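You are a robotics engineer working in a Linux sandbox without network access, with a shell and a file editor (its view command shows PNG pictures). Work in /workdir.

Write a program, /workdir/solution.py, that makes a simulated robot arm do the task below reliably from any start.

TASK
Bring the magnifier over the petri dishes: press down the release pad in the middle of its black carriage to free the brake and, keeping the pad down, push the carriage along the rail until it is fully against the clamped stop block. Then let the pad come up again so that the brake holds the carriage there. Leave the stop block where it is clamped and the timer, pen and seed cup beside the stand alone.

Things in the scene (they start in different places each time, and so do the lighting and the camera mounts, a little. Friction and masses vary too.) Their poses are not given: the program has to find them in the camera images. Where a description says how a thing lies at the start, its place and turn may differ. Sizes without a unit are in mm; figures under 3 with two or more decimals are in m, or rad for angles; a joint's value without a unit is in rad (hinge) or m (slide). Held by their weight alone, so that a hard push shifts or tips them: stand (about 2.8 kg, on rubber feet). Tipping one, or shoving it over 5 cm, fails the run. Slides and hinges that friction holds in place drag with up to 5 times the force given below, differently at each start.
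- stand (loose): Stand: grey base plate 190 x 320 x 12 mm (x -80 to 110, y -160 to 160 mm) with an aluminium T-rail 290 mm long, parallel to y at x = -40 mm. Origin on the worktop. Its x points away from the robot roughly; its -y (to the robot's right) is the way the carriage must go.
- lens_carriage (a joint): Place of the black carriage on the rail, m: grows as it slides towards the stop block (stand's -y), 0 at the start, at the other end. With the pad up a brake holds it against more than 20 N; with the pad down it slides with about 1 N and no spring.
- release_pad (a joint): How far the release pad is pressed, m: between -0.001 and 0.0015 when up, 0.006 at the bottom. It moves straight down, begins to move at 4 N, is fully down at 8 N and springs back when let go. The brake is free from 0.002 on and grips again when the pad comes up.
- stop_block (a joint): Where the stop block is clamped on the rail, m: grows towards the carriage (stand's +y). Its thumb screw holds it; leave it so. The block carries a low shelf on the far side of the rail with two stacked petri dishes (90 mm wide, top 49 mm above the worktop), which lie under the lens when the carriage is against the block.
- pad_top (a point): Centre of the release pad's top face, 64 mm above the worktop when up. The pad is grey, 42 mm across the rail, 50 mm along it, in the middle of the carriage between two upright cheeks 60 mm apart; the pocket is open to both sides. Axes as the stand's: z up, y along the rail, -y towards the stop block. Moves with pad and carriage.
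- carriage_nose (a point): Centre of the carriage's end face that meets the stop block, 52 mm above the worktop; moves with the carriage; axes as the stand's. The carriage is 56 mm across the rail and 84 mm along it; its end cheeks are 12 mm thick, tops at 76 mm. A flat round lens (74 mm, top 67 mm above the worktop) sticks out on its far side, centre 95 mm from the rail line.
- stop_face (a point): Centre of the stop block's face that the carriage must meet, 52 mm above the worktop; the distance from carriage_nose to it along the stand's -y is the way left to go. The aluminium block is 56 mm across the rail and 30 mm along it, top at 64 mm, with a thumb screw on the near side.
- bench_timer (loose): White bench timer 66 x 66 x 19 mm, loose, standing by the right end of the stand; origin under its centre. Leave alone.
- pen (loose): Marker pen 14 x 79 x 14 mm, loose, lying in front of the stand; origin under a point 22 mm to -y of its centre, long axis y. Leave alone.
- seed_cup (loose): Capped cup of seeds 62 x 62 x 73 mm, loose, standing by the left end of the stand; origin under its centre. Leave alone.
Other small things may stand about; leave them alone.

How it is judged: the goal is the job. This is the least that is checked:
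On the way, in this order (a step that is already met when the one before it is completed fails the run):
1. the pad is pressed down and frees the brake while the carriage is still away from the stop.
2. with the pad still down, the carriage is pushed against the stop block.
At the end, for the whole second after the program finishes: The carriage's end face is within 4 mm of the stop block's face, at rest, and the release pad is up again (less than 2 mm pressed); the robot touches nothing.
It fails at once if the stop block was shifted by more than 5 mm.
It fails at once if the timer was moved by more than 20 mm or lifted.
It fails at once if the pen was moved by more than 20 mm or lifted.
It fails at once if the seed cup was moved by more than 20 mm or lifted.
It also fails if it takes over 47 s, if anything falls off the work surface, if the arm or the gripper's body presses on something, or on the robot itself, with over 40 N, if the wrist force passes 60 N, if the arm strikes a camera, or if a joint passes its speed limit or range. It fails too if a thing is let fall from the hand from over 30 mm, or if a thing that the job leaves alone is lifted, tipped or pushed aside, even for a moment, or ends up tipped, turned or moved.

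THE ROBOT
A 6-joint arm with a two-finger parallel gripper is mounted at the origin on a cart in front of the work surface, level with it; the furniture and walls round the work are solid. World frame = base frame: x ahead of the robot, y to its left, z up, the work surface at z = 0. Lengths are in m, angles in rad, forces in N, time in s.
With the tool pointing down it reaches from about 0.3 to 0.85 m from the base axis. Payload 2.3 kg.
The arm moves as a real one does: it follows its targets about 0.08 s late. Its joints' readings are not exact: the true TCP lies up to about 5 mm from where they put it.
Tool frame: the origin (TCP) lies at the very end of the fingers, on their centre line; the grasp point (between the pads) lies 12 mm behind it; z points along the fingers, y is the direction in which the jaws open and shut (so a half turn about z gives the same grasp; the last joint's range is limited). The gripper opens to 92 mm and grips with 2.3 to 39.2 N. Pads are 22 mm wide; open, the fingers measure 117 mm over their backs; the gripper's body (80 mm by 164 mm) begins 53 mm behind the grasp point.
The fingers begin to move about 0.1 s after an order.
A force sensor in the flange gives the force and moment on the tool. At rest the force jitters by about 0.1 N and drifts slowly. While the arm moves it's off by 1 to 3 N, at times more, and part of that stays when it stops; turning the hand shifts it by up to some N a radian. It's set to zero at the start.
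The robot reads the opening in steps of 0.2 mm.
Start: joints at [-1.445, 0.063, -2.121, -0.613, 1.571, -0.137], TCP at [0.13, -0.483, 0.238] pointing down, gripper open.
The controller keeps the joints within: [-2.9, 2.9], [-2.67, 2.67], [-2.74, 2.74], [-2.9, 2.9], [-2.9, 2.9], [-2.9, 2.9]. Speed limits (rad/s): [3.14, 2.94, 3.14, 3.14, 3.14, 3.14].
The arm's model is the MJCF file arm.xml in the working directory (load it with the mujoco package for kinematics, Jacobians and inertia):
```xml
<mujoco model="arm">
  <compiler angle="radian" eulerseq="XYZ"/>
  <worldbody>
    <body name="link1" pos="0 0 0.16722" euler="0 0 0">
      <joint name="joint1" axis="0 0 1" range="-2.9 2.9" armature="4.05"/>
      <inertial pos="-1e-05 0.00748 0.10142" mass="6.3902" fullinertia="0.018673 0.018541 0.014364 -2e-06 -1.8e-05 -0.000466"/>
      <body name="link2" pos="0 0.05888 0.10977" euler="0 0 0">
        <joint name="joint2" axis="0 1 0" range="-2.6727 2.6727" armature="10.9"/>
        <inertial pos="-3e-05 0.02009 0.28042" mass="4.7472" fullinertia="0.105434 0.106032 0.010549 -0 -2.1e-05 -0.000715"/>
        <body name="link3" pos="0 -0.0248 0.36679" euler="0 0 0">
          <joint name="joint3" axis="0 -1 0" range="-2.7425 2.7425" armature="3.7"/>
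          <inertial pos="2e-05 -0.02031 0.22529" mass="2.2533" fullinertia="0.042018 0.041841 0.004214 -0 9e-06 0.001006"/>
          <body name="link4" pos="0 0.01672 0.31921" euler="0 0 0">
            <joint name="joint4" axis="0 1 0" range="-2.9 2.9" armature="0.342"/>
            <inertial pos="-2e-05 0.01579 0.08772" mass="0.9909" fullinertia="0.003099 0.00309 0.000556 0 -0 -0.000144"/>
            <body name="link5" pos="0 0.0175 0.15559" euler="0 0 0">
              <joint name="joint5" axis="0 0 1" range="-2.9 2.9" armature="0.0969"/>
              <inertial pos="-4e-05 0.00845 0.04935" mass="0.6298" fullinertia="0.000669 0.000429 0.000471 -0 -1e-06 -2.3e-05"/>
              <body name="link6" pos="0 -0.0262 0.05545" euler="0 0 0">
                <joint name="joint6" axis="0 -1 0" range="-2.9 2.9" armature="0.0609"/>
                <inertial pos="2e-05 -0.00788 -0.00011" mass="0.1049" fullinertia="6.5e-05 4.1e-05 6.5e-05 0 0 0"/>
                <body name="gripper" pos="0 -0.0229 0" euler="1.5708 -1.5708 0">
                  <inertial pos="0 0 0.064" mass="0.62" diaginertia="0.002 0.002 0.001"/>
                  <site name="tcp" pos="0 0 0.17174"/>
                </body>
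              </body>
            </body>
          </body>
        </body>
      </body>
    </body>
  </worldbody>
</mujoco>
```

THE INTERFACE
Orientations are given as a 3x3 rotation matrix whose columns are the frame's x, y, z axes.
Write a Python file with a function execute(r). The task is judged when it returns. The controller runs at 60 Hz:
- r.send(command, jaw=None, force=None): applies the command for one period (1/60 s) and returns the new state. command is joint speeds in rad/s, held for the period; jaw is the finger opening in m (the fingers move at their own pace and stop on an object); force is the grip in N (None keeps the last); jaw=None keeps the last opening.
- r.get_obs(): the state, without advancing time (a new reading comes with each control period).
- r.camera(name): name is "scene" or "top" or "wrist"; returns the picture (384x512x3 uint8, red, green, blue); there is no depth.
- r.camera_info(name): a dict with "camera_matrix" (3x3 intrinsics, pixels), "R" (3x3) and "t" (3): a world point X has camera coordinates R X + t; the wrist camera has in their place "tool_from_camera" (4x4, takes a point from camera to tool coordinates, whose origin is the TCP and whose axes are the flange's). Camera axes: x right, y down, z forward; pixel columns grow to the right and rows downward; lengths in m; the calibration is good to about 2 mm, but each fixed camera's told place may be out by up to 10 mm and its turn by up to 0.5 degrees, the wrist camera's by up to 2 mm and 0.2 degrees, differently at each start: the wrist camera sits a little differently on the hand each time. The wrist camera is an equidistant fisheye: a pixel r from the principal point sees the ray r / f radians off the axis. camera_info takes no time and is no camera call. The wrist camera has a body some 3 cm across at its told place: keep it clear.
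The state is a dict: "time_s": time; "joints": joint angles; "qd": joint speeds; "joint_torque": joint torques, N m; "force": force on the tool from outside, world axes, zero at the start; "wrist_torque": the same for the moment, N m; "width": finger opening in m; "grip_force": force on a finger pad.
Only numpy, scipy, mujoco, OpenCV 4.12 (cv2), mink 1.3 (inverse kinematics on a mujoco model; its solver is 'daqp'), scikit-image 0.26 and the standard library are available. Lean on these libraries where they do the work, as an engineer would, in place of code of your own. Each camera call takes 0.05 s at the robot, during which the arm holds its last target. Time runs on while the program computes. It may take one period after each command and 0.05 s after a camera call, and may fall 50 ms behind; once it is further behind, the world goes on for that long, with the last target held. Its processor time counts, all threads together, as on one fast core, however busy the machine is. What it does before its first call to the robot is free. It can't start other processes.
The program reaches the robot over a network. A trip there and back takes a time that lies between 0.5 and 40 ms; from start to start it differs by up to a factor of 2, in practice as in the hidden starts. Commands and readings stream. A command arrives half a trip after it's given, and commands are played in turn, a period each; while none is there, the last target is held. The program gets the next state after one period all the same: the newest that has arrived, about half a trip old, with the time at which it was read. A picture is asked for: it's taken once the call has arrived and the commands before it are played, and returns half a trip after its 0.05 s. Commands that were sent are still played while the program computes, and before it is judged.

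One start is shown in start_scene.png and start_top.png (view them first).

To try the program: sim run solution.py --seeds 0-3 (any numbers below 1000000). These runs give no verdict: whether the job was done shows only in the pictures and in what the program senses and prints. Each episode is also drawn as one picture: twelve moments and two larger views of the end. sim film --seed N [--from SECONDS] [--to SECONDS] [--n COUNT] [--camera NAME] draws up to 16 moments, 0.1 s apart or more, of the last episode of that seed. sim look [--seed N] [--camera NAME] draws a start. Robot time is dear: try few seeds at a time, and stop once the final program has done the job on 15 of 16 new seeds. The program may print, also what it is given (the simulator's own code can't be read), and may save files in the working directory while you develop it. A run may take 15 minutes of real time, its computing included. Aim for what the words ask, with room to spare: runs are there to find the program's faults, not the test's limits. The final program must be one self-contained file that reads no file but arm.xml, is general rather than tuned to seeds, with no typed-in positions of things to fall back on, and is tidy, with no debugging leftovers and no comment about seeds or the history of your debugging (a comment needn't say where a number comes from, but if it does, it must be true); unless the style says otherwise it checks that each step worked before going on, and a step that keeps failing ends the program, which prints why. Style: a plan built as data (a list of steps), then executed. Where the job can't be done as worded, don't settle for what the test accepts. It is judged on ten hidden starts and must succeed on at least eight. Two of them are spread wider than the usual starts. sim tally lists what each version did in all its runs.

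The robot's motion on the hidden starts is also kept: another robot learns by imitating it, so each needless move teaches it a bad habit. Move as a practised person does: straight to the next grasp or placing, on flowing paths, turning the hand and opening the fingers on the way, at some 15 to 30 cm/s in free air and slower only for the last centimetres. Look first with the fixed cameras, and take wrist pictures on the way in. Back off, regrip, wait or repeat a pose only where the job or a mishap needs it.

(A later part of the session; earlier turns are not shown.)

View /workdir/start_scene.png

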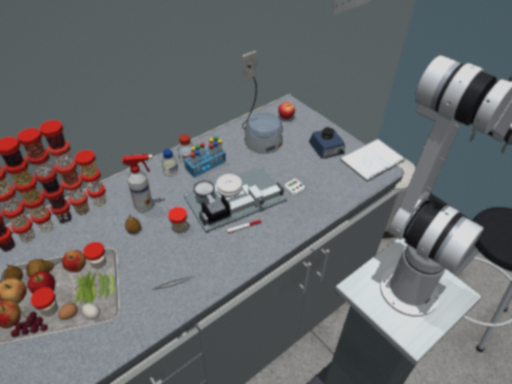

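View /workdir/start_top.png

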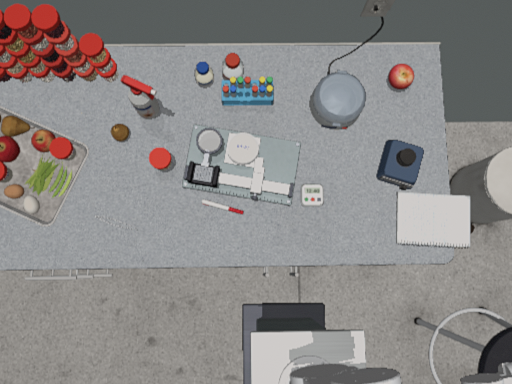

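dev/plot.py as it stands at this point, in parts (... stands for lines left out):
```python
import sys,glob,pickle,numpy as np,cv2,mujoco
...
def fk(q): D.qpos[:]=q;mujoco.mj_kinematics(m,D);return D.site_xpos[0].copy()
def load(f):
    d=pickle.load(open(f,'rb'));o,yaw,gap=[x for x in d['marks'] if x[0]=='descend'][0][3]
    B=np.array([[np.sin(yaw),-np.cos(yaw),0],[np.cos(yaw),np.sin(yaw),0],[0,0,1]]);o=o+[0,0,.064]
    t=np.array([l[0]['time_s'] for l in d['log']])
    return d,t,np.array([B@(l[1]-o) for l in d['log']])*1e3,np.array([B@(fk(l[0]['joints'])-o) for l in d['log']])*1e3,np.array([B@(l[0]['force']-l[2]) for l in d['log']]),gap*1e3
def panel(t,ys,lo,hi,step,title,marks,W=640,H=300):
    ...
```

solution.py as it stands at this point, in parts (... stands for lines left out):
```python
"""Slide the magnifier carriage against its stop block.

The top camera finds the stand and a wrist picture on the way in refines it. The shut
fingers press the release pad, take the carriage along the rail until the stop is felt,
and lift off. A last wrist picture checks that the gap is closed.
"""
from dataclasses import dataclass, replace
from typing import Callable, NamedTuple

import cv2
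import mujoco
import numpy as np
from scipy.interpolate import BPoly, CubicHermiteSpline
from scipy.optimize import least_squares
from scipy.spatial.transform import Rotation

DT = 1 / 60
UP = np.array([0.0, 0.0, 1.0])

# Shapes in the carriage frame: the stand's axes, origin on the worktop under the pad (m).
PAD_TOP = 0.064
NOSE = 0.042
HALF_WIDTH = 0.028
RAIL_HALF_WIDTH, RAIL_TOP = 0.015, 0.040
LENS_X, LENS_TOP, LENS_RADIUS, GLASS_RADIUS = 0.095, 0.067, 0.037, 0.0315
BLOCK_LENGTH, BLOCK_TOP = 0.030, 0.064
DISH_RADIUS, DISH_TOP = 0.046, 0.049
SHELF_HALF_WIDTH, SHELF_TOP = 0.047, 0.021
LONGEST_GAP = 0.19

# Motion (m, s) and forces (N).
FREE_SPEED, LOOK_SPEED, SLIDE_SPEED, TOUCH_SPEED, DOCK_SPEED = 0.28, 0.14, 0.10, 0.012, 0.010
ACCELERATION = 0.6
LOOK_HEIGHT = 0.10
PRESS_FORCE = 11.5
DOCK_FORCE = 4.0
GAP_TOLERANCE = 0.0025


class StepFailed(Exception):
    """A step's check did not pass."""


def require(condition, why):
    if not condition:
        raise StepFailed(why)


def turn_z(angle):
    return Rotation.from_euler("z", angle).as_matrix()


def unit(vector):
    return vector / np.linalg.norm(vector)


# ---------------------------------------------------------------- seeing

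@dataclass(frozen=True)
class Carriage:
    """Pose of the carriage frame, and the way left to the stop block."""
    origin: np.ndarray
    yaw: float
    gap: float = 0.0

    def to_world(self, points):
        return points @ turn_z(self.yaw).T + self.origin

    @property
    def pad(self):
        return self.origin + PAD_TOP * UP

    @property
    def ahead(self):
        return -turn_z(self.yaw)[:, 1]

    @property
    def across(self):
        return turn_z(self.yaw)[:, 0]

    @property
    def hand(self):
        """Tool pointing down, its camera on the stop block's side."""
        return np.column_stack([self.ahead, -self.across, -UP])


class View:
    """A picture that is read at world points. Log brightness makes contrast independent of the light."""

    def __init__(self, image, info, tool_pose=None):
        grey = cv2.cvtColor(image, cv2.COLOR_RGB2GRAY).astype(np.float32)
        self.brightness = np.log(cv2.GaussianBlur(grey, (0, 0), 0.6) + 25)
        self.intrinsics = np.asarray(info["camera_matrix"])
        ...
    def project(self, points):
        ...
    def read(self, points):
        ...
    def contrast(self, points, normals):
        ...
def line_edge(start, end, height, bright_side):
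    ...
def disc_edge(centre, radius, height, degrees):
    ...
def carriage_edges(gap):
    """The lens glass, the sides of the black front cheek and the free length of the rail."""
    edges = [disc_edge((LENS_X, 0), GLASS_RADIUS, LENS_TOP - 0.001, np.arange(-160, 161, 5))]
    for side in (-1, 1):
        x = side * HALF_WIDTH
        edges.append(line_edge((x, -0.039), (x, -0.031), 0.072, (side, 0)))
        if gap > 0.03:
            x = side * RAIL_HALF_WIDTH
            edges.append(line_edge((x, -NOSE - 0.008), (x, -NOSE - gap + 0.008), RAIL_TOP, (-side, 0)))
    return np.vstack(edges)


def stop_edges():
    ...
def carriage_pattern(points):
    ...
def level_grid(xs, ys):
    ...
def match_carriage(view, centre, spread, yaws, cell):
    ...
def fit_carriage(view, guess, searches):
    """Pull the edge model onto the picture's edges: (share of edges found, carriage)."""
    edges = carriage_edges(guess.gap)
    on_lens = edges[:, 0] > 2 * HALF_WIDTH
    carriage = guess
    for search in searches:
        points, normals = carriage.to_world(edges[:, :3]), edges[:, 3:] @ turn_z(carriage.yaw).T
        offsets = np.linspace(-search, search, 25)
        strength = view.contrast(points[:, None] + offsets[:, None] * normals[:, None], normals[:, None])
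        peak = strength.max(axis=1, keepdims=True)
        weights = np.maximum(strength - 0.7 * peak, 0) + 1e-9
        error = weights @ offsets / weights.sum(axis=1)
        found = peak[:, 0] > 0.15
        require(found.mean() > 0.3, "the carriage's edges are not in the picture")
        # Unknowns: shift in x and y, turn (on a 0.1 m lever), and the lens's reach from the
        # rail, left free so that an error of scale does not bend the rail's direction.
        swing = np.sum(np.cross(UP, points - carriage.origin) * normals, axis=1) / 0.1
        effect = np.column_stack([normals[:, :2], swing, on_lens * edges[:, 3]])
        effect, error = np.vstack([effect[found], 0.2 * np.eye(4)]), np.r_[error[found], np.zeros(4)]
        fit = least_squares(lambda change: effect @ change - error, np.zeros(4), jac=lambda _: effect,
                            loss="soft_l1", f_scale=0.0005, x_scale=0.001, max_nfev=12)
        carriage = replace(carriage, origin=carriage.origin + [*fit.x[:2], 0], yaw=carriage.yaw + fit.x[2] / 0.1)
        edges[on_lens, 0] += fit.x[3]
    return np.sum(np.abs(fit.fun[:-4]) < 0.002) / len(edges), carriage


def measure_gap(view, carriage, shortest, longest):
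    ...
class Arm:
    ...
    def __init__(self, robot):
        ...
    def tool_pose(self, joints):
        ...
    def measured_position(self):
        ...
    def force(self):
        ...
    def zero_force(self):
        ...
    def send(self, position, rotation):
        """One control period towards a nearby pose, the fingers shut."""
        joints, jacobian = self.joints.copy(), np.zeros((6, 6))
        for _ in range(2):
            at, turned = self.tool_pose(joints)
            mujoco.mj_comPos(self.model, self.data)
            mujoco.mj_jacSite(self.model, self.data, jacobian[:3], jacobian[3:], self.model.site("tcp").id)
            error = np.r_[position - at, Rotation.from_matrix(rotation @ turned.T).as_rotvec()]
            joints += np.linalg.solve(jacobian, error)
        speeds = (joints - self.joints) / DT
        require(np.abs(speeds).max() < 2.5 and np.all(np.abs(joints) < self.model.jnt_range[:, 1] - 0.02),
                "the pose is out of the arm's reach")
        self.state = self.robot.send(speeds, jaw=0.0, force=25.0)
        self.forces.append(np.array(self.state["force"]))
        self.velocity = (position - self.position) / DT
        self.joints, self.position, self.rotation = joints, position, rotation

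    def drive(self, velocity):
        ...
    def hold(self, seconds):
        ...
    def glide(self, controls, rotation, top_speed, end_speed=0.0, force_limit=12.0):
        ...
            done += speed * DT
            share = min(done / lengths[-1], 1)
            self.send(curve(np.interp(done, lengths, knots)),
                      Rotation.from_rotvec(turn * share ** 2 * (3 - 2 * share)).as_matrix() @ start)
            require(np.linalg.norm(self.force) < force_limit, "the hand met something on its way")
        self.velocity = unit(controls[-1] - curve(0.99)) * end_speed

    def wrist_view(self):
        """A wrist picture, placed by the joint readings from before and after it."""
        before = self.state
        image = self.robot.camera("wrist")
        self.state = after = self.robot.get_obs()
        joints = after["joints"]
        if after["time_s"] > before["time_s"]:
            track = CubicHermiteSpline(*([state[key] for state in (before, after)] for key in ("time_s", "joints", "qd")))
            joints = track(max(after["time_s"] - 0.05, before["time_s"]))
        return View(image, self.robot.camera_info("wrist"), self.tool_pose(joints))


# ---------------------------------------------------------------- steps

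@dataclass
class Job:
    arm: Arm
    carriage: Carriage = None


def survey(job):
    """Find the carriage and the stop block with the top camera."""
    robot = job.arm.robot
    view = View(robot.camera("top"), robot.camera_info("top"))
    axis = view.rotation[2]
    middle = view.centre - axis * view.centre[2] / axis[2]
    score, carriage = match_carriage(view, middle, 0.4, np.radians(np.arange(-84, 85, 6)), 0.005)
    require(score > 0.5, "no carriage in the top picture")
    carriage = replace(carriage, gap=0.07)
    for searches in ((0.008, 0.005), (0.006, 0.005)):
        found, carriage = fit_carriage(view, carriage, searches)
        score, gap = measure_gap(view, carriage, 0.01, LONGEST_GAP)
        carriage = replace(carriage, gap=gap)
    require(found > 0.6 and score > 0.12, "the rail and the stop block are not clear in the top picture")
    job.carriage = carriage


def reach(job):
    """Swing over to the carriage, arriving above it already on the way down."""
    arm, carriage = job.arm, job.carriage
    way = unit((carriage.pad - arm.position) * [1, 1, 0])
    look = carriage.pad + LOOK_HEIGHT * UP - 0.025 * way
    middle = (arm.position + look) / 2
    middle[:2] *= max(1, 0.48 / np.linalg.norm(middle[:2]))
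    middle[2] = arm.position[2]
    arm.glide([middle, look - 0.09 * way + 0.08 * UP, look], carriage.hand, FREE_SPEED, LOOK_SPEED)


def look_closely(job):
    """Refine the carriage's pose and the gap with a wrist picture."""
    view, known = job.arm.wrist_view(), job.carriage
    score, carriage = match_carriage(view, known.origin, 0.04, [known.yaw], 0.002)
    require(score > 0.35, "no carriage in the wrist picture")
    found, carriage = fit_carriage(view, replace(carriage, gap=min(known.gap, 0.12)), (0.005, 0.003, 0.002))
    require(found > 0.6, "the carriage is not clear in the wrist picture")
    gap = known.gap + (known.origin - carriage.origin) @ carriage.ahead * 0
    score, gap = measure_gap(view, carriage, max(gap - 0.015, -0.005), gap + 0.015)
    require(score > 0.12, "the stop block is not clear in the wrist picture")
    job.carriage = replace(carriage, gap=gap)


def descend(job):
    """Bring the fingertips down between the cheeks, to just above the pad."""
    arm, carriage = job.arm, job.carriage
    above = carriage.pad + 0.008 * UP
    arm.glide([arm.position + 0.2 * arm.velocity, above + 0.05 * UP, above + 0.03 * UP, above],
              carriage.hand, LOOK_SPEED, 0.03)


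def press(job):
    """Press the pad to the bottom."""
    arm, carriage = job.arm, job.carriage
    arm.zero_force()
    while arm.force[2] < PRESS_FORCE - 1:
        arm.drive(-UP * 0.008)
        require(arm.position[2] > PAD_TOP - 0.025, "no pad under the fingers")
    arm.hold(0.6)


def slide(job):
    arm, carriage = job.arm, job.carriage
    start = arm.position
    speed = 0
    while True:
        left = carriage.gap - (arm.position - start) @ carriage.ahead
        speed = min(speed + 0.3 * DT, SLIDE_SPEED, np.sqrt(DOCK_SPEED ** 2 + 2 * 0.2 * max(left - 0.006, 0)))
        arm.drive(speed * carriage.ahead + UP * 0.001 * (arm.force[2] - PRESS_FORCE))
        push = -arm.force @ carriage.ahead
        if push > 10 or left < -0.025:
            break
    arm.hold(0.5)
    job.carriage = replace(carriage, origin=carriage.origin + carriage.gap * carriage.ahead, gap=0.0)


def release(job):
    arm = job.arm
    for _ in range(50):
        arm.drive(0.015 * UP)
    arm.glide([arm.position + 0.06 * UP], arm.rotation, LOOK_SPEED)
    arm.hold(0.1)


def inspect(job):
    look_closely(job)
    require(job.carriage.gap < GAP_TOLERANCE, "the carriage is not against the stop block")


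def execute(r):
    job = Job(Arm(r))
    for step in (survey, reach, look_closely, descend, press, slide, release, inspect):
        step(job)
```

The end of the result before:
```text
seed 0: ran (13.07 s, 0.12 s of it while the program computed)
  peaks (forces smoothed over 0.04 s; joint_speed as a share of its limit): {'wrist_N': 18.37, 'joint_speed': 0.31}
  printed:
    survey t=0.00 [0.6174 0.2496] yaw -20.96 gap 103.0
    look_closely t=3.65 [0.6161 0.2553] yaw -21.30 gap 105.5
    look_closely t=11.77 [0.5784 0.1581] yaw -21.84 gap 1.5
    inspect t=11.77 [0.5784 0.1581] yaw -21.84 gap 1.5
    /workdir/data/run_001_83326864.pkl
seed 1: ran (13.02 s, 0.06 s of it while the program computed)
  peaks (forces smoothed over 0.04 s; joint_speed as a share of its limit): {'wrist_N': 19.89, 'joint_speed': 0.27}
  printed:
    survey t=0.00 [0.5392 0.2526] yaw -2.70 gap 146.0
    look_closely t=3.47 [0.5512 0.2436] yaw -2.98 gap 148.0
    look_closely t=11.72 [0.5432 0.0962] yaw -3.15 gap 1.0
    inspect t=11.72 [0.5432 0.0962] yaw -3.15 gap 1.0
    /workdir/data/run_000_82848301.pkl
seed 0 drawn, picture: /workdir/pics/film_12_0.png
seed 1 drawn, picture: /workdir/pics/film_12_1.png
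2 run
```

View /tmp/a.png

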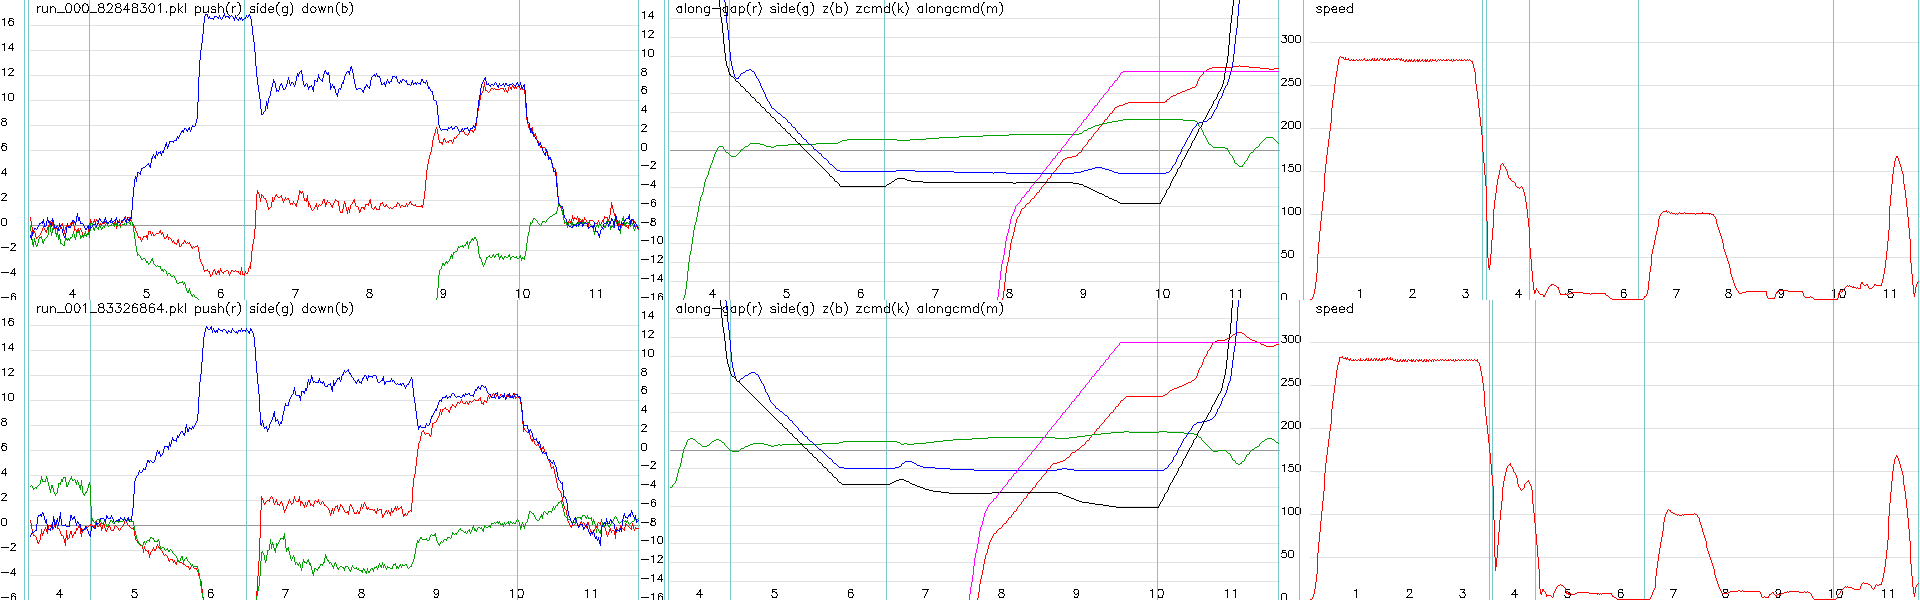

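```bash
cd /workdir; cat > dev/fin.py <<'E'
import sys,glob,pickle;sys.path[:0]=['.','dev']
import solution as S,ov,plot,numpy as np,cv2
ov.stop_edges,ov.carriage_edges=S.stop_edges,S.carriage_edges
L=[]
for f in sorted(glob.glob('data/run_*'))[-int(sys.argv[1]):]:
    d=pickle.load(open(f,'rb'));q=np.array([l[0]['joints'] for l in d['log']]);print(f,q.min(0).round(2),q.max(0).round(2))
    n,img,info,b,a=d['pics'][-1];p=plot.fk(a['joints']);R=plot.D.site_xmat[0].reshape(3,3).copy()
    print([(round(p_[3]['time_s'],3),round(p_[4]['time_s'],3)) for p_ in d['pics']])
    L.append(ov.overlay(img,S.View(img,info,(p,R)),S.Carriage(*d['marks'][-1][3]),int(sys.argv[2])))
c=int(sys.argv[3]);L+=[L[0]*0]*(-len(L)%c)
cv2.imwrite('/tmp/b.png',np.vstack([np.hstack(L[i:i+c]) for i in range(0,len(L),c)]))
E
python dev/fin.py 2 900 2
```

View /tmp/b.png

View /workdir/pics/film_12_0.png

```text
data/run_000_82848301.pkl [-1.44 -0.22 -2.38 -1.19  1.57 -0.14] [ 0.31  0.69 -1.94 -0.59  1.58  1.93]
[(0.0, 0.05), (3.408, 3.467), (11.667, 11.717)]
data/run_001_83326864.pkl [-1.45 -0.19 -2.35 -1.1   1.57 -0.14] [ 0.29  0.79 -1.7  -0.6   1.58  2.23]
[(0.0, 0.05), (3.592, 3.65), (11.717, 11.767)]
```

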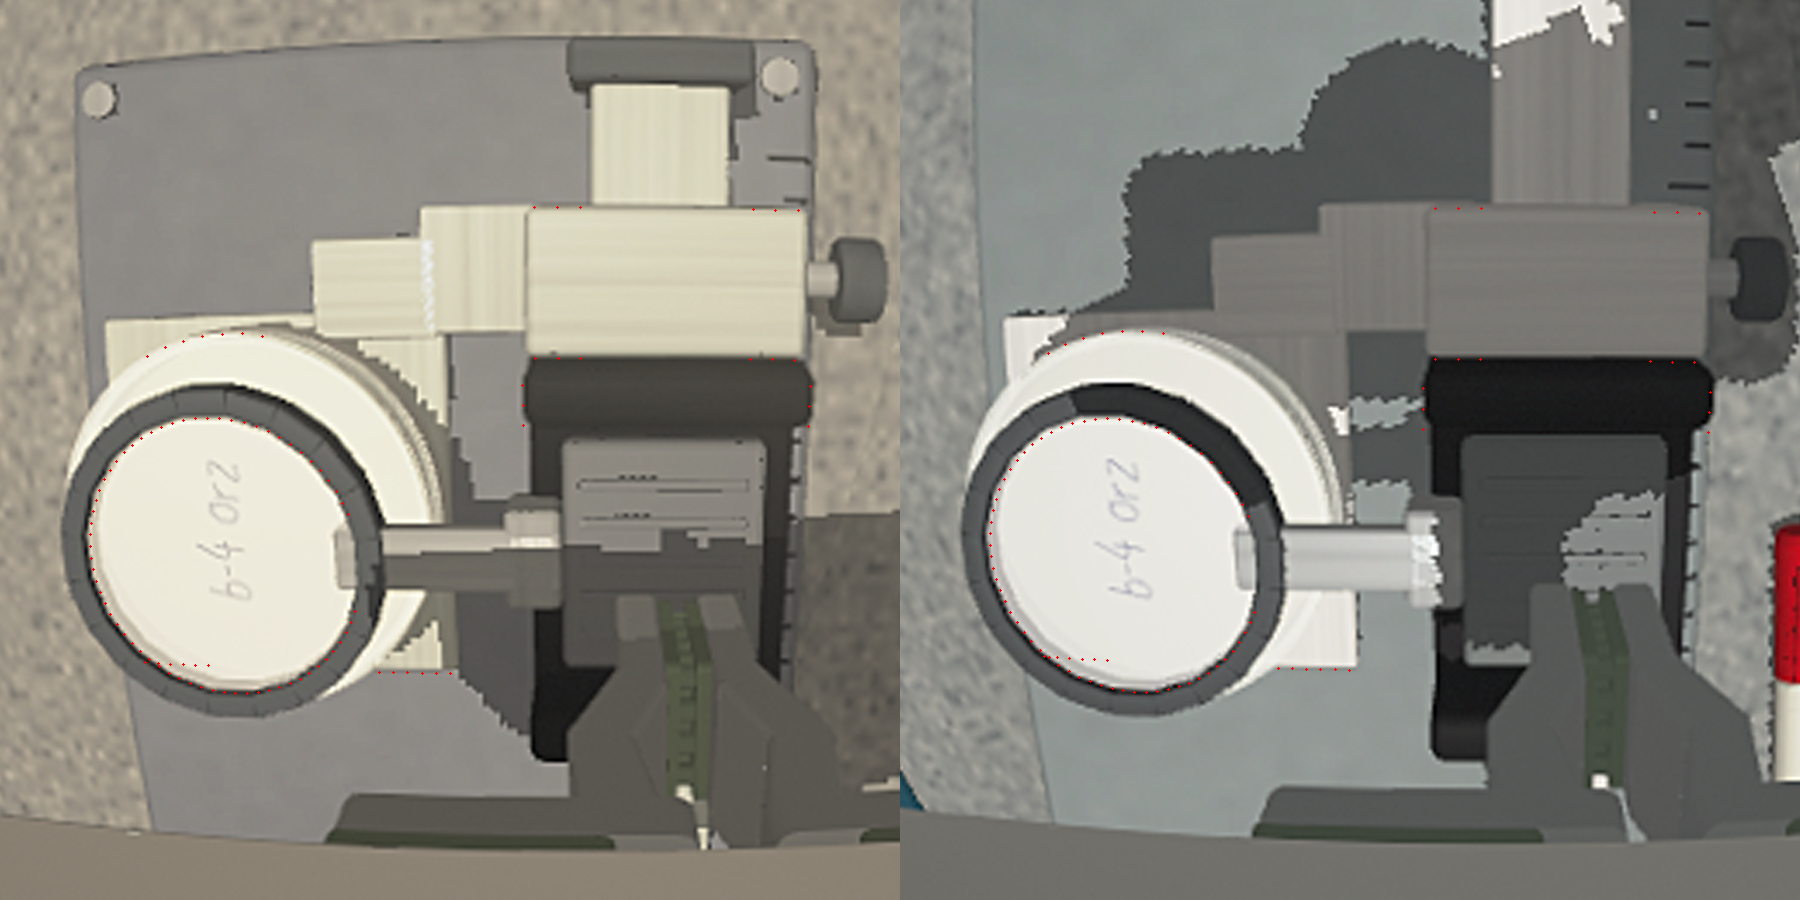

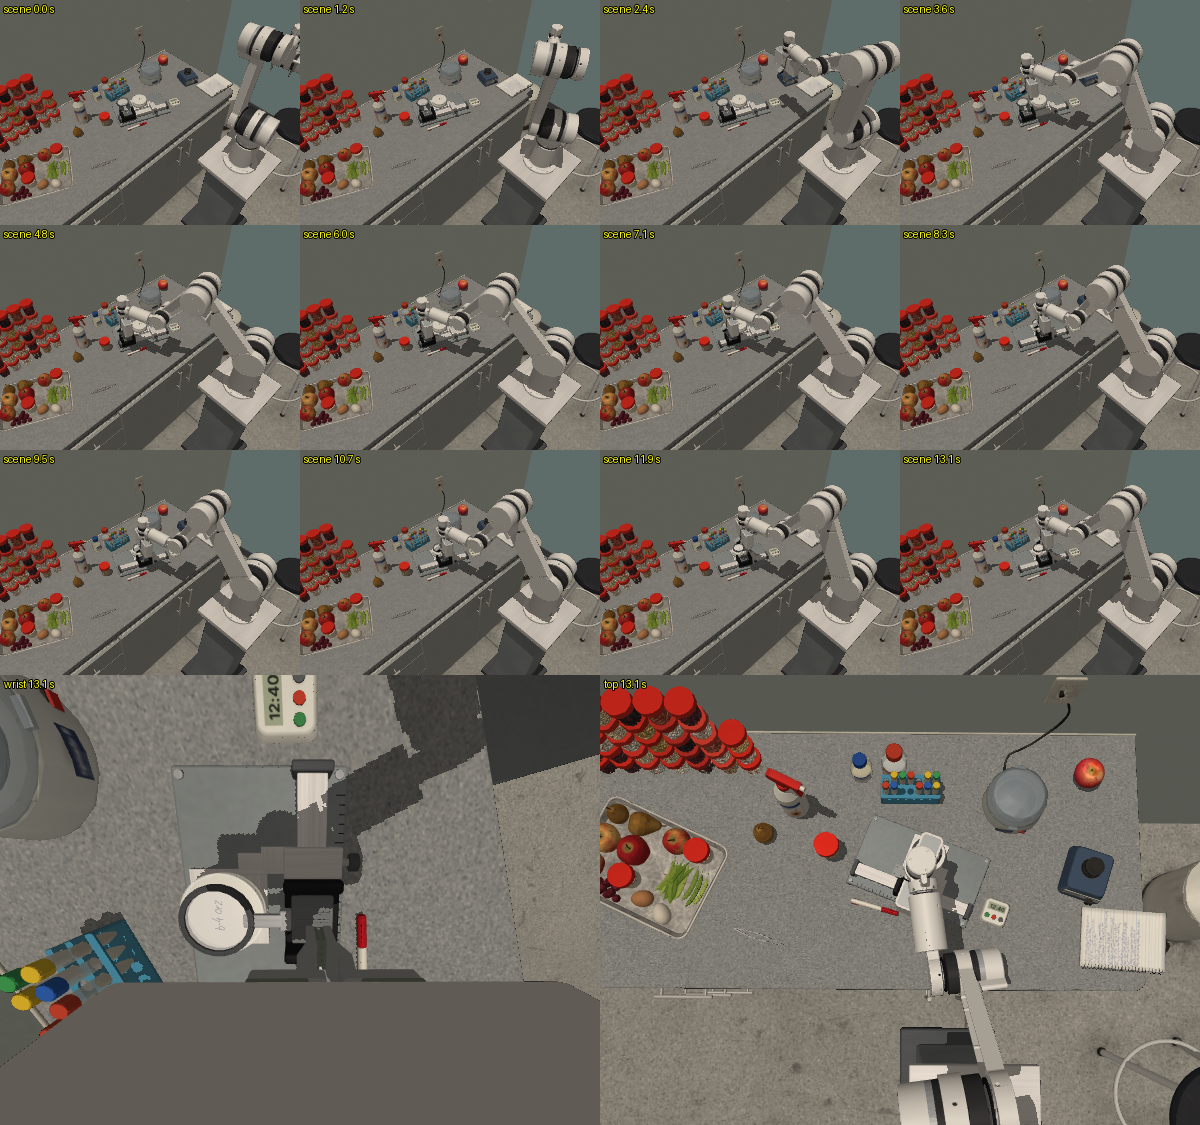

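```bash
cd /workdir; python - <<'E'
s=open('solution.py').read()
a=s.index("# Motion (m, s)");b=s.index("class StepFailed")
s=s[:a]+'''# Motion (m, s) and forces (N).
FREE_SPEED, LOOK_SPEED, SLIDE_SPEED, TOUCH_SPEED, DOCK_SPEED = 0.28, 0.13, 0.12, 0.028, 0.010
ACCELERATION, CONTACT_ACCELERATION = 0.5, 0.25
LOOK_HEIGHT = 0.10
TOUCH_FORCE = 2.5       # below the 4 N at which the pad begins to move
BOTTOM_FORCE = 9.5      # above the 8 N at which it is fully down
HOLD_FORCE = 12.0
MOST_DRAG = 5.0
DOCK_FORCE = 3.5        # rise of the push over the carriage's drag that marks the stop
JAM_FORCE = 13.0
GIVE = 0.001            # m/s that the hand yields for each N of force error
GAP_TOLERANCE = 0.002
TRIES = 3


'''+s[b:]
a=s.index('''    @property
    def hand(self)''');b=s.index("class View")
s=s[:a].rstrip()+"\n\n\n"+s[b:]
s=s.replace('''        effect = np.column_stack([normals[:, :2], swing, on_lens * edges[:, 3]])
''','''        effect = np.column_stack([normals[:, :2], swing * on_rail.any(), on_lens * edges[:, 3]])
''').replace('''    on_lens = edges[:, 0] > 2 * HALF_WIDTH
''','''    on_lens, on_rail = edges[:, 0] > 2 * HALF_WIDTH, edges[:, 2] == RAIL_TOP
''').replace('''        # Unknowns: shift in x and y, turn (on a 0.1 m lever), and the lens's reach from the
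        # rail, left free so that an error of scale does not bend the rail's direction.
''','''        # Unknowns: shift in x and y, turn (on a 0.1 m lever, and only if the rail shows), and the
        # lens's reach, left free so that an error of scale does not bend the rail's direction.
''').replace("if gap > 0.03:","if gap > 0.04:")
s=s.replace('''        self.state = self.robot.send(speeds, jaw=0.0, force=25.0)
        self.forces.append(np.array(self.state["force"]))
''','''        self.state = self.robot.send(speeds, jaw=0.0, force=25.0)
        self.forces.append(np.array(self.state["force"]))
''')
a=s.index("    def glide");b=s.index("    def wrist_view")
s=s[:a]+'''    def glide(self, controls, top_speed, end_speed=0.0, rotation=None, force_limit=12.0):
        """Follow a Bezier curve from the present pose and speed, turning the hand on the way."""
        curve = BPoly(np.array([self.position, *controls])[:, None], [0, 1])
        knots = np.linspace(0, 1, 200)
        lengths = np.r_[0, np.cumsum(np.linalg.norm(np.diff(curve(knots), axis=0), axis=1))]
        start = self.rotation
        turn = np.zeros(3) if rotation is None else Rotation.from_matrix(rotation @ start.T).as_rotvec()
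        speed, done = np.linalg.norm(self.velocity), 0.0
        while done < lengths[-1]:
            left = max(lengths[-1] - done - speed * DT, 0)
            braking = np.sqrt(end_speed ** 2 + ACCELERATION * left)
            speed = max(min(speed + ACCELERATION * DT, top_speed, braking), ACCELERATION * DT)
            done += speed * DT
            share = min(done / lengths[-1], 1)
            self.send(curve(np.interp(done, lengths, knots)),
                      Rotation.from_rotvec(turn * share ** 2 * (3 - 2 * share)).as_matrix() @ start)
            require(np.linalg.norm(self.force) < force_limit, "the hand met something on its way")
        self.velocity = unit(controls[-1] - curve(0.99)) * end_speed

'''+s[b:]
s=s[:s.index("# ---------------------------------------------------------------- steps")]+'''# ---------------------------------------------------------------- steps

@dataclass
class Job:
    arm: Arm
    fixed_cameras: Iterator[str]
    carriage: Optional[Carriage] = None


def survey(job):
    """Find the carriage and the stop block with a fixed camera."""
    robot, camera = job.arm.robot, next(job.fixed_cameras)
    view = View(robot.camera(camera), robot.camera_info(camera))
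    axis = view.rotation[2]
    middle = view.centre - axis * view.centre[2] / axis[2]
    score, carriage = match_carriage(view, middle, 0.4, np.radians(np.arange(-84, 85, 6)), 0.005)
    require(score > 0.5, f"no carriage in the {camera} picture")
    carriage = replace(carriage, gap=0.07)
    for searches in ((0.008, 0.005), (0.006, 0.005)):
        found, carriage = fit_carriage(view, carriage, searches)
        score, gap = measure_gap(view, carriage, 0.01, LONGEST_GAP)
        carriage = replace(carriage, gap=gap)
    require(found > 0.6 and score > 0.12, f"the rail and the stop block are not clear in the {camera} picture")
    job.carriage = carriage


def reach(job):
    """Swing over to the carriage, arriving above it already on the way down."""
    arm, pad = job.arm, job.carriage.pad
    way = unit((pad - arm.position) * [1, 1, 0])
    look = pad + LOOK_HEIGHT * UP - 0.025 * way
    middle = (arm.position + look) / 2
    middle[:2] *= max(1, 0.48 / np.linalg.norm(middle[:2]))     # keeps the path clear of the arm's base
    middle[2] = arm.position[2]
    # The hand points down with its camera towards the stop block, as far as the last joint allows.
    yaw = max(job.carriage.yaw, np.arctan2(pad[1], pad[0]) - 1.25)
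    hand = turn_z(yaw) @ np.array([[0, -1, 0], [-1, 0, 0], [0, 0, -1]])
    arm.glide([middle, look - 0.09 * way + 0.08 * UP, look], FREE_SPEED, LOOK_SPEED, hand)


def look_closely(job):
    """Refine the carriage's pose and the gap with a wrist picture."""
    view, known = job.arm.wrist_view(), job.carriage
    score, carriage = match_carriage(view, known.origin, 0.04, [known.yaw], 0.002)
    require(score > 0.35, "no carriage in the wrist picture")
    found, carriage = fit_carriage(view, replace(carriage, gap=min(known.gap, 0.12)), (0.005, 0.003, 0.002))
    require(found > 0.6, "the carriage is not clear in the wrist picture")
    score, gap = measure_gap(view, carriage, max(known.gap - 0.03, -0.005), known.gap + 0.03)
    require(score > 0.12, "the stop block is not clear in the wrist picture")
    job.carriage = replace(carriage, gap=gap)


def descend(job):
    """Bring the fingertips down between the cheeks, to just above the pad."""
    arm = job.arm
    above = job.carriage.pad + 0.011 * UP
    arm.glide([arm.position + 0.2 * arm.velocity, above + 0.05 * UP, above + 0.03 * UP, above],
              LOOK_SPEED, TOUCH_SPEED)


def press(job):
    """Press the pad to the bottom, and check by its stroke that it is the pad."""
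    arm, carriage = job.arm, job.carriage
    arm.zero_force()
    touched_at = None
    while arm.force[2] < BOTTOM_FORCE:
        if touched_at is None and arm.force[2] > TOUCH_FORCE:
            touched_at = arm.measured_position[2]
        speed = np.clip(0.004 * (BOTTOM_FORCE - 1 - arm.force[2]), 0.004, TOUCH_SPEED)
        arm.drive(-speed * UP + 1.5 * GIVE * arm.force * [1, 1, 0])
        require(arm.position[2] > carriage.pad[2] - 0.022, "no pad under the fingers")
    bottom = arm.measured_position[2]
    require(touched_at is not None and touched_at - bottom > PAD_STROKE / 2, "what the fingers met did not give way")
    # The touch tells the stand's height in the arm's own coordinates.
    job.carriage = replace(carriage, origin=np.r_[carriage.origin[:2], bottom + PAD_STROKE - PAD_TOP])


def slide(job):
    """Take the carriage along the rail, the pad held down, until the stop block is felt."""
    arm, start = job.arm, job.carriage
    ahead, across = start.ahead, start.across
    began_at, speed, drags = arm.position, 0.0, []
    while True:
        left = start.gap - (arm.position - began_at) @ ahead
        gap = max(left, 0.0)
        job.carriage = replace(start, origin=start.origin + (start.gap - gap) * ahead, gap=gap)
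        push = -arm.force @ ahead
        if left > 0.005:
            drags.append(push)
        elif push > DOCK_FORCE + (np.median(drags[-30:]) if len(drags) >= 30 else MOST_DRAG):
            break
        require(push < JAM_FORCE, "the carriage jammed short of the stop block")
        require(left > -0.03, "the stop block was not felt where it was seen")
        require(arm.measured_position[2] < start.pad[2] - PAD_STROKE / 2, "the pad did not stay down")
        braking = np.sqrt(DOCK_SPEED ** 2 + 2 * CONTACT_ACCELERATION * max(left - 0.004, 0))
        speed = min(speed + CONTACT_ACCELERATION * DT, SLIDE_SPEED, braking)
        arm.drive(speed * ahead + GIVE * ((arm.force[2] - HOLD_FORCE) * UP + (arm.force @ across) * across))
    arm.hold(0.15)


def release(job):
    """Let the pad up while still leaning lightly on the stop, then lift clear."""
    arm, carriage = job.arm, job.carriage
    speed, let_go_at = 0.0, None
    while arm.position[2] < carriage.pad[2] + 0.003:
        speed = min(speed + CONTACT_ACCELERATION * DT, 0.02)
        excess = max(-arm.force @ carriage.ahead - TOUCH_FORCE, 0)
        arm.drive(speed * UP - GIVE * excess * carriage.ahead)
        if arm.force[2] > TOUCH_FORCE / 2:
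            let_go_at = arm.measured_position[2]
    arm.glide([arm.position + 0.06 * UP], LOOK_SPEED)
    arm.hold(0.1)
    require(let_go_at is not None and let_go_at > carriage.pad[2] - PAD_STROKE / 2, "the pad did not follow the fingers up")


def inspect(job):
    """Check in a wrist picture that the carriage stayed against the block."""
    look_closely(job)
    require(job.carriage.gap < GAP_TOLERANCE, f"a gap of {job.carriage.gap * 1000:.1f} mm is left")


def back_off(job):
    """After a failed step: rise to where the wrist camera sees the carriage."""
    arm = job.arm
    arm.hold(0.1)
    look = job.carriage.pad + LOOK_HEIGHT * UP
    if np.linalg.norm(look - arm.position) > 0.005:
        arm.glide([np.r_[arm.position[:2], look[2]], look], LOOK_SPEED, force_limit=35.0)
    arm.hold(0.15)


# ---------------------------------------------------------------- plan

class Step(NamedTuple):
    name: str
    action: Callable
    recovery: Optional[Callable] = None     # what to do if the step fails ...
    resume_at: Optional[str] = None         # ... and where to go on; None ends the program


PLAN = [
    Step("survey", survey, None, "survey"),
    Step("reach", reach),
    Step("look", look_closely, back_off, "look"),
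    Step("descend", descend, back_off, "look"),
    Step("press", press, back_off, "look"),
    Step("slide", slide, back_off, "look"),
    Step("release", release, back_off, "look"),
    Step("inspect", inspect, back_off, "look"),
]


def run(plan, job):
    """Carry out the steps in turn; returns whether the plan got to its end."""
    names = [step.name for step in plan]
    index, failures = 0, 0
    while index < len(plan):
        step = plan[index]
        try:
            step.action(job)
            index += 1
        except StepFailed as why:
            failures += 1
            print(f"Step '{step.name}' failed: {why}.")
            if step.recovery:
                step.recovery(job)
            require(step.resume_at and failures < TRIES, f"step '{step.name}' cannot be completed: {why}")
            index = names.index(step.resume_at)


def execute(r):
    job = Job(Arm(r), cycle(["top", "scene"]))
    try:
        run(PLAN, job)
    except StepFailed as why:
        print(f"Giving up: {why}.")
    else:
        print(f"Done: the carriage is against the stop block (gap seen: {job.carriage.gap * 1000:.1f} mm).")
'''
s=s.replace('"""Carry out the steps in turn; returns whether the plan got to its end."""','"""Carry out the steps in turn; raises StepFailed once recovering is of no more use."""')
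s=s.replace("from typing import Callable, NamedTuple","from itertools import cycle\nfrom typing import Callable, Iterator, NamedTuple, Optional").replace("PAD_TOP = 0.064\n","PAD_TOP, PAD_STROKE = 0.064, 0.006\n")
open('solution.py','w').write(s)
E
sed -i "s/o=o+\[0,0,.064\]/o=o+[0,0,.064]/" dev/plot.py
cat solution.py dev/tail.py > dev/logged.py; sim run dev/logged.py --seeds 2-5; python dev/plot.py 4
```

View /tmp/a.png

```text
seed 2: ran (10.36 s, 0.07 s of it while the program computed)
  peaks (forces smoothed over 0.04 s; joint_speed as a share of its limit): {'wrist_N': 16.58, 'joint_speed': 0.26}
  printed:
    survey t=0.00 [0.48   0.2006] yaw 2.89 gap 121.5
    look_closely t=3.38 [0.4745 0.2034] yaw 2.05 gap 123.0
    inspect t=9.06 [0.4791 0.0789] yaw 2.05 gap -0.5
    Done: the carriage is against the stop block (gap seen: -0.5 mm).
    /workdir/data/run_003_82401495.pkl
seed 3: ran (10.72 s, 0.07 s of it while the program computed)
  peaks (forces smoothed over 0.04 s; joint_speed as a share of its limit): {'wrist_N': 16.18, 'joint_speed': 0.24}
  printed:
    survey t=0.00 [0.4303 0.2622] yaw 18.35 gap 165.5
    look_closely t=3.52 [0.4322 0.2737] yaw 17.95 gap 167.0
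    inspect t=9.43 [0.4834 0.1147] yaw 17.95 gap -0.5
    Done: the carriage is against the stop block (gap seen: -0.5 mm).
    /workdir/data/run_004_82815479.pkl
seed 4: ran (10.67 s, 0.07 s of it while the program computed)
  peaks (forces smoothed over 0.04 s; joint_speed as a share of its limit): {'wrist_N': 13.59, 'joint_speed': 0.31}
  printed:
    survey t=0.00 [0.4854 0.2393] yaw -14.50 gap 119.5
    look_closely t=3.52 [0.4984 0.2397] yaw -15.06 gap 122.0
    inspect t=9.37 [0.4661 0.1202] yaw -15.06 gap -1.0
    Done: the carriage is against the stop block (gap seen: -1.0 mm).
    /workdir/data/run_002_78322017.pkl
seed 5: ran (11.25 s, 0.07 s of it while the program computed)
  peaks (forces smoothed over 0.04 s; joint_speed as a share of its limit): {'wrist_N': 13.19, 'joint_speed': 0.32}
  printed:
    survey t=0.00 [0.5908 0.2659] yaw -23.74 gap 168.0
    look_closely t=3.75 [0.5945 0.269 ] yaw -23.98 gap 169.5
    inspect t=9.95 [0.5261 0.1121] yaw -23.98 gap -1.0
    Done: the carriage is against the stop block (gap seen: -1.0 mm).
    /workdir/data/run_005_78224302.pkl
seed 2 drawn, picture: /workdir/pics/film_16_2.png
seed 3 drawn, picture: /workdir/pics/film_16_3.png
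seed 4 drawn, picture: /workdir/pics/film_16_4.png
seed 5 drawn, picture: /workdir/pics/film_16_5.png
4 run
```

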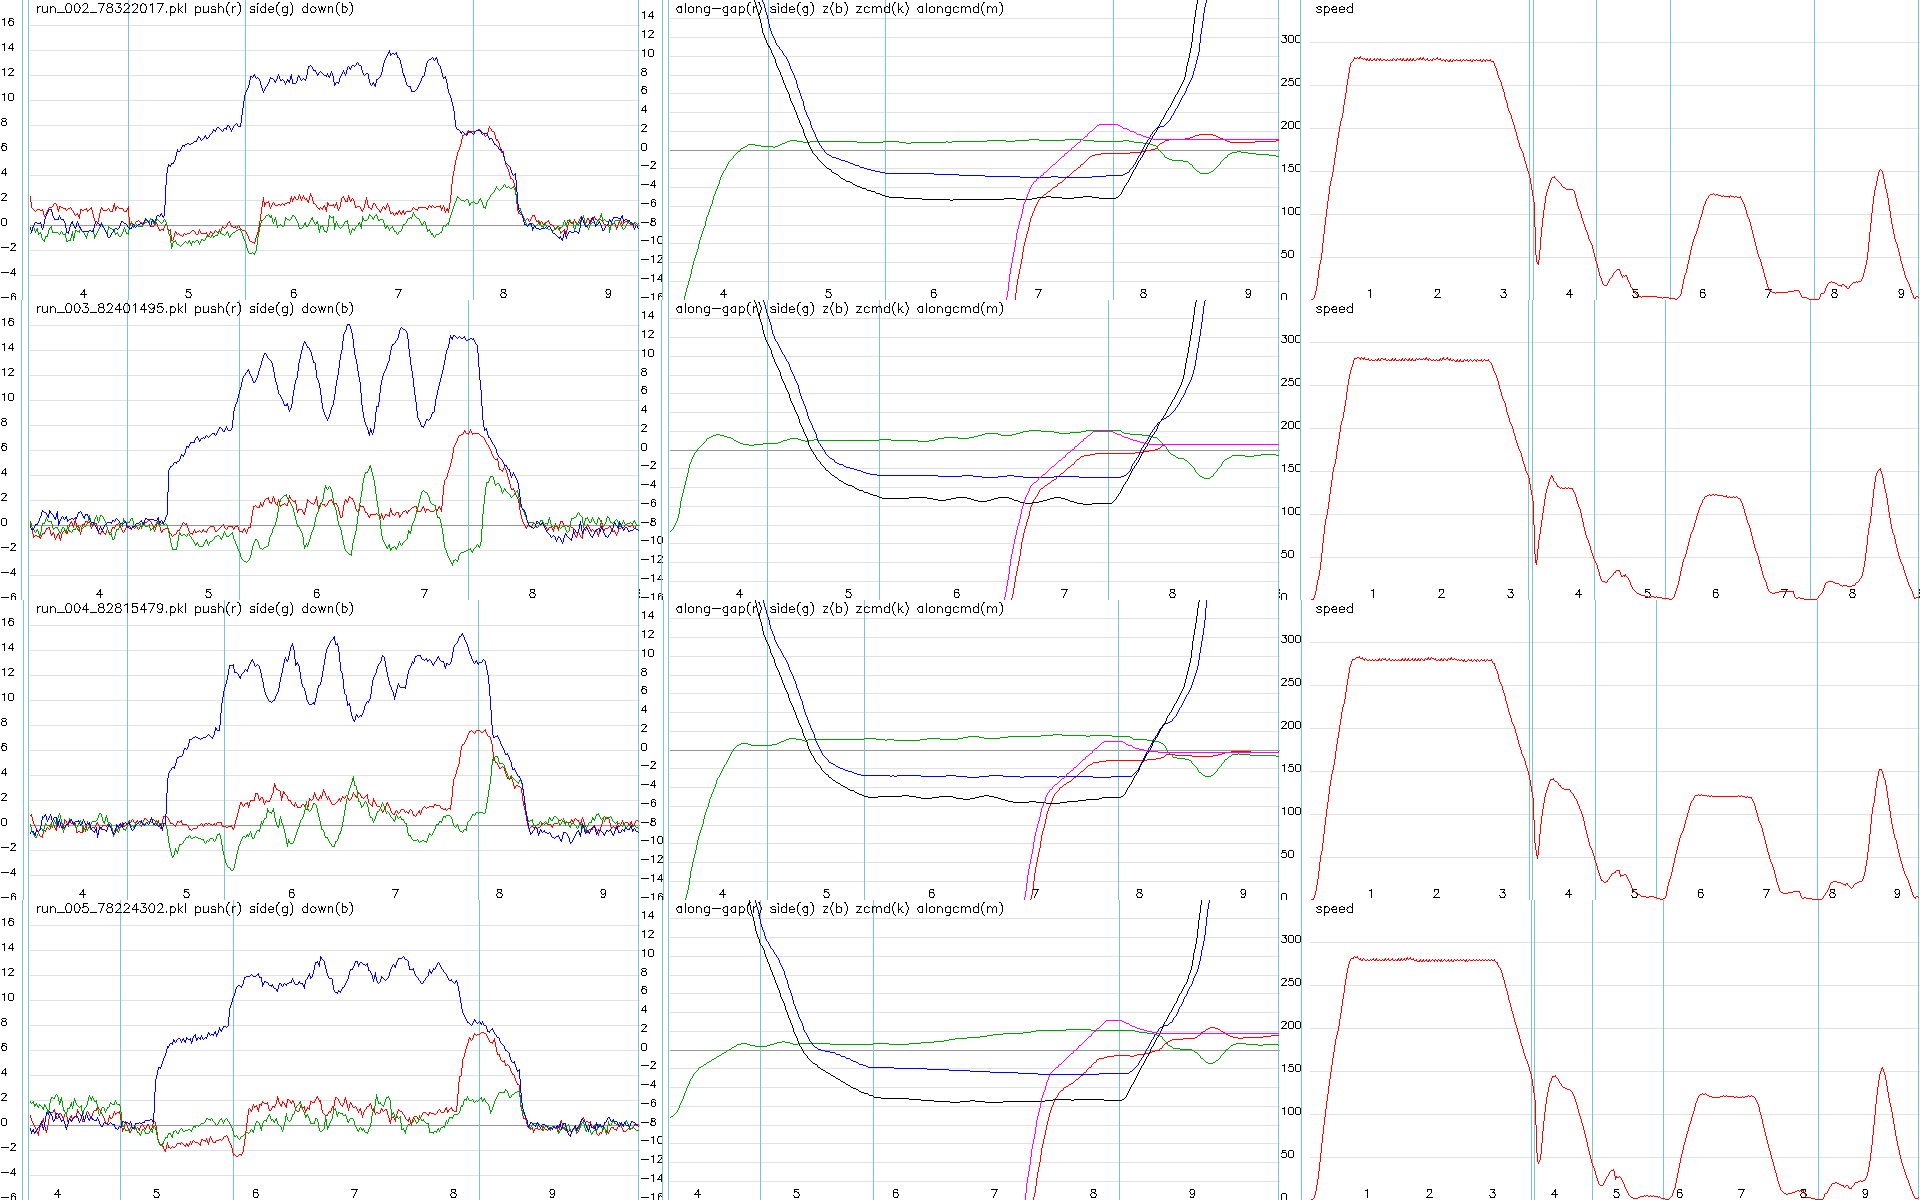

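```bash
cd /workdir; python - <<'E'
s=open('solution.py').read()
def rep(a,b):
    global s
    assert s.count(a)==1,a
    s=s.replace(a,b)
rep("GIVE = 0.001            # m/s that the hand yields for each N of force error\n","SOFT_GIVE = 0.001       # m/s that the hand yields for each N of force error, on the pad's spring\nFIRM_GIVE = 0.0004      # the same with the pad at the bottom, where the contact is stiff\n")
rep("1.5 * GIVE * arm.force","SOFT_GIVE * arm.force")
rep("ahead + GIVE * ((","ahead + FIRM_GIVE * ((")
rep("UP - GIVE * excess","UP - SOFT_GIVE * excess")
rep('''"""Pose of the carriage frame, and the way left to the stop block."""''','''"""Pose of the carriage frame, the way left to the stop block, and how far out that may be."""''')
rep("    gap: float = 0.0\n","    gap: float = 0.0\n    gap_doubt: float = 0.01\n")
rep("max(known.gap - 0.03, -0.005), known.gap + 0.03)","max(known.gap - known.gap_doubt, -0.005), known.gap + known.gap_doubt)")
rep("ahead, gap=gap)\n        push","ahead, gap=gap, gap_doubt=MOST_SLIP)\n        push")
rep("left > -0.03,","left > -MOST_SLIP,")
rep("GAP_TOLERANCE = 0.002\n","MOST_SLIP = 0.03        # the fingers can slip no further on the pad before a cheek stops them\nGAP_TOLERANCE = 0.002\n")
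open('solution.py','w').write(s)
E
mkdir -p data/looks; for s in $(seq 100 159); do p=$(sim look --seed $s --camera top | sed 's/picture: //'); mv $p data/looks/$s.png; done
cat > dev/s.py <<'E'
import sys,glob,pickle;sys.path[:0]=['.','dev']
import solution as S,ov,numpy as np,cv2
ov.stop_edges,ov.carriage_edges=S.stop_edges,S.carriage_edges
info=pickle.load(open('data/cap_82815479.pkl','rb'))['top'][1]
L=[];rows=[]
for f in sorted(glob.glob('data/looks/*')):
    img=cv2.imread(f)[...,::-1].copy()
    class R:
        camera=lambda s,n:img
        camera_info=lambda s,n:info
    class A: robot=R()
    j=S.Job(A(),iter(['top']));S.survey(j);c=j.carriage;v=S.View(img,info)
    m=S.match_carriage(v,c.origin,.02,[c.yaw+.05],.005)[0]
    g=S.measure_gap(v,c,.01,.19)[0];g2=max(S.measure_gap(v,c,0,c.gap-.008)[0],S.measure_gap(v,c,c.gap+.008,.21)[0])
    rows.append([*c.origin[:2],np.degrees(c.yaw),c.gap,m,g,g2,g-g2]);o=ov.overlay(img,v,c,200);cv2.putText(o,f[-7:-4]+' %d'%np.degrees(c.yaw),(2,12),0,.45,(255,0,0));L.append(o)
np.set_printoptions(precision=3,suppress=True);rows=np.array(rows);print(rows.min(0),rows.max(0),sep='\n')
for k in(0,1,2,3,7):print(k,100+np.argsort(rows[:,k])[:3],100+np.argsort(rows[:,k])[-3:])
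cv2.imwrite('/tmp/b.png',np.vstack([np.hstack(L[i:i+10]) for i in range(0,60,10)]))
E
python dev/s.py
```

View /tmp/b.png

```text
Traceback (most recent call last):
  File "/workdir/dev/s.py", line 12, in <module>
    j=S.Job(A(),iter(['top']));S.survey(j);c=j.carriage;v=S.View(img,info)
                               ~~~~~~~~^^^
  File "/workdir/solution.py", line 337, in survey
    found, carriage = fit_carriage(view, carriage, searches)
                      ~~~~~~~~~~~~^^^^^^^^^^^^^^^^^^^^^^^^^^
  File "/workdir/solution.py", line 208, in fit_carriage
    require(found.mean() > 0.3, "the carriage's edges are not in the picture")
    ~~~~~~~^^^^^^^^^^^^^^^^^^^^^^^^^^^^^^^^^^^^^^^^^^^^^^^^^^^^^^^^^^^^^^^^^^^
  File "/workdir/solution.py", line 55, in require
    raise StepFailed(why)
solution.StepFailed: the carriage's edges are not in the picture
```

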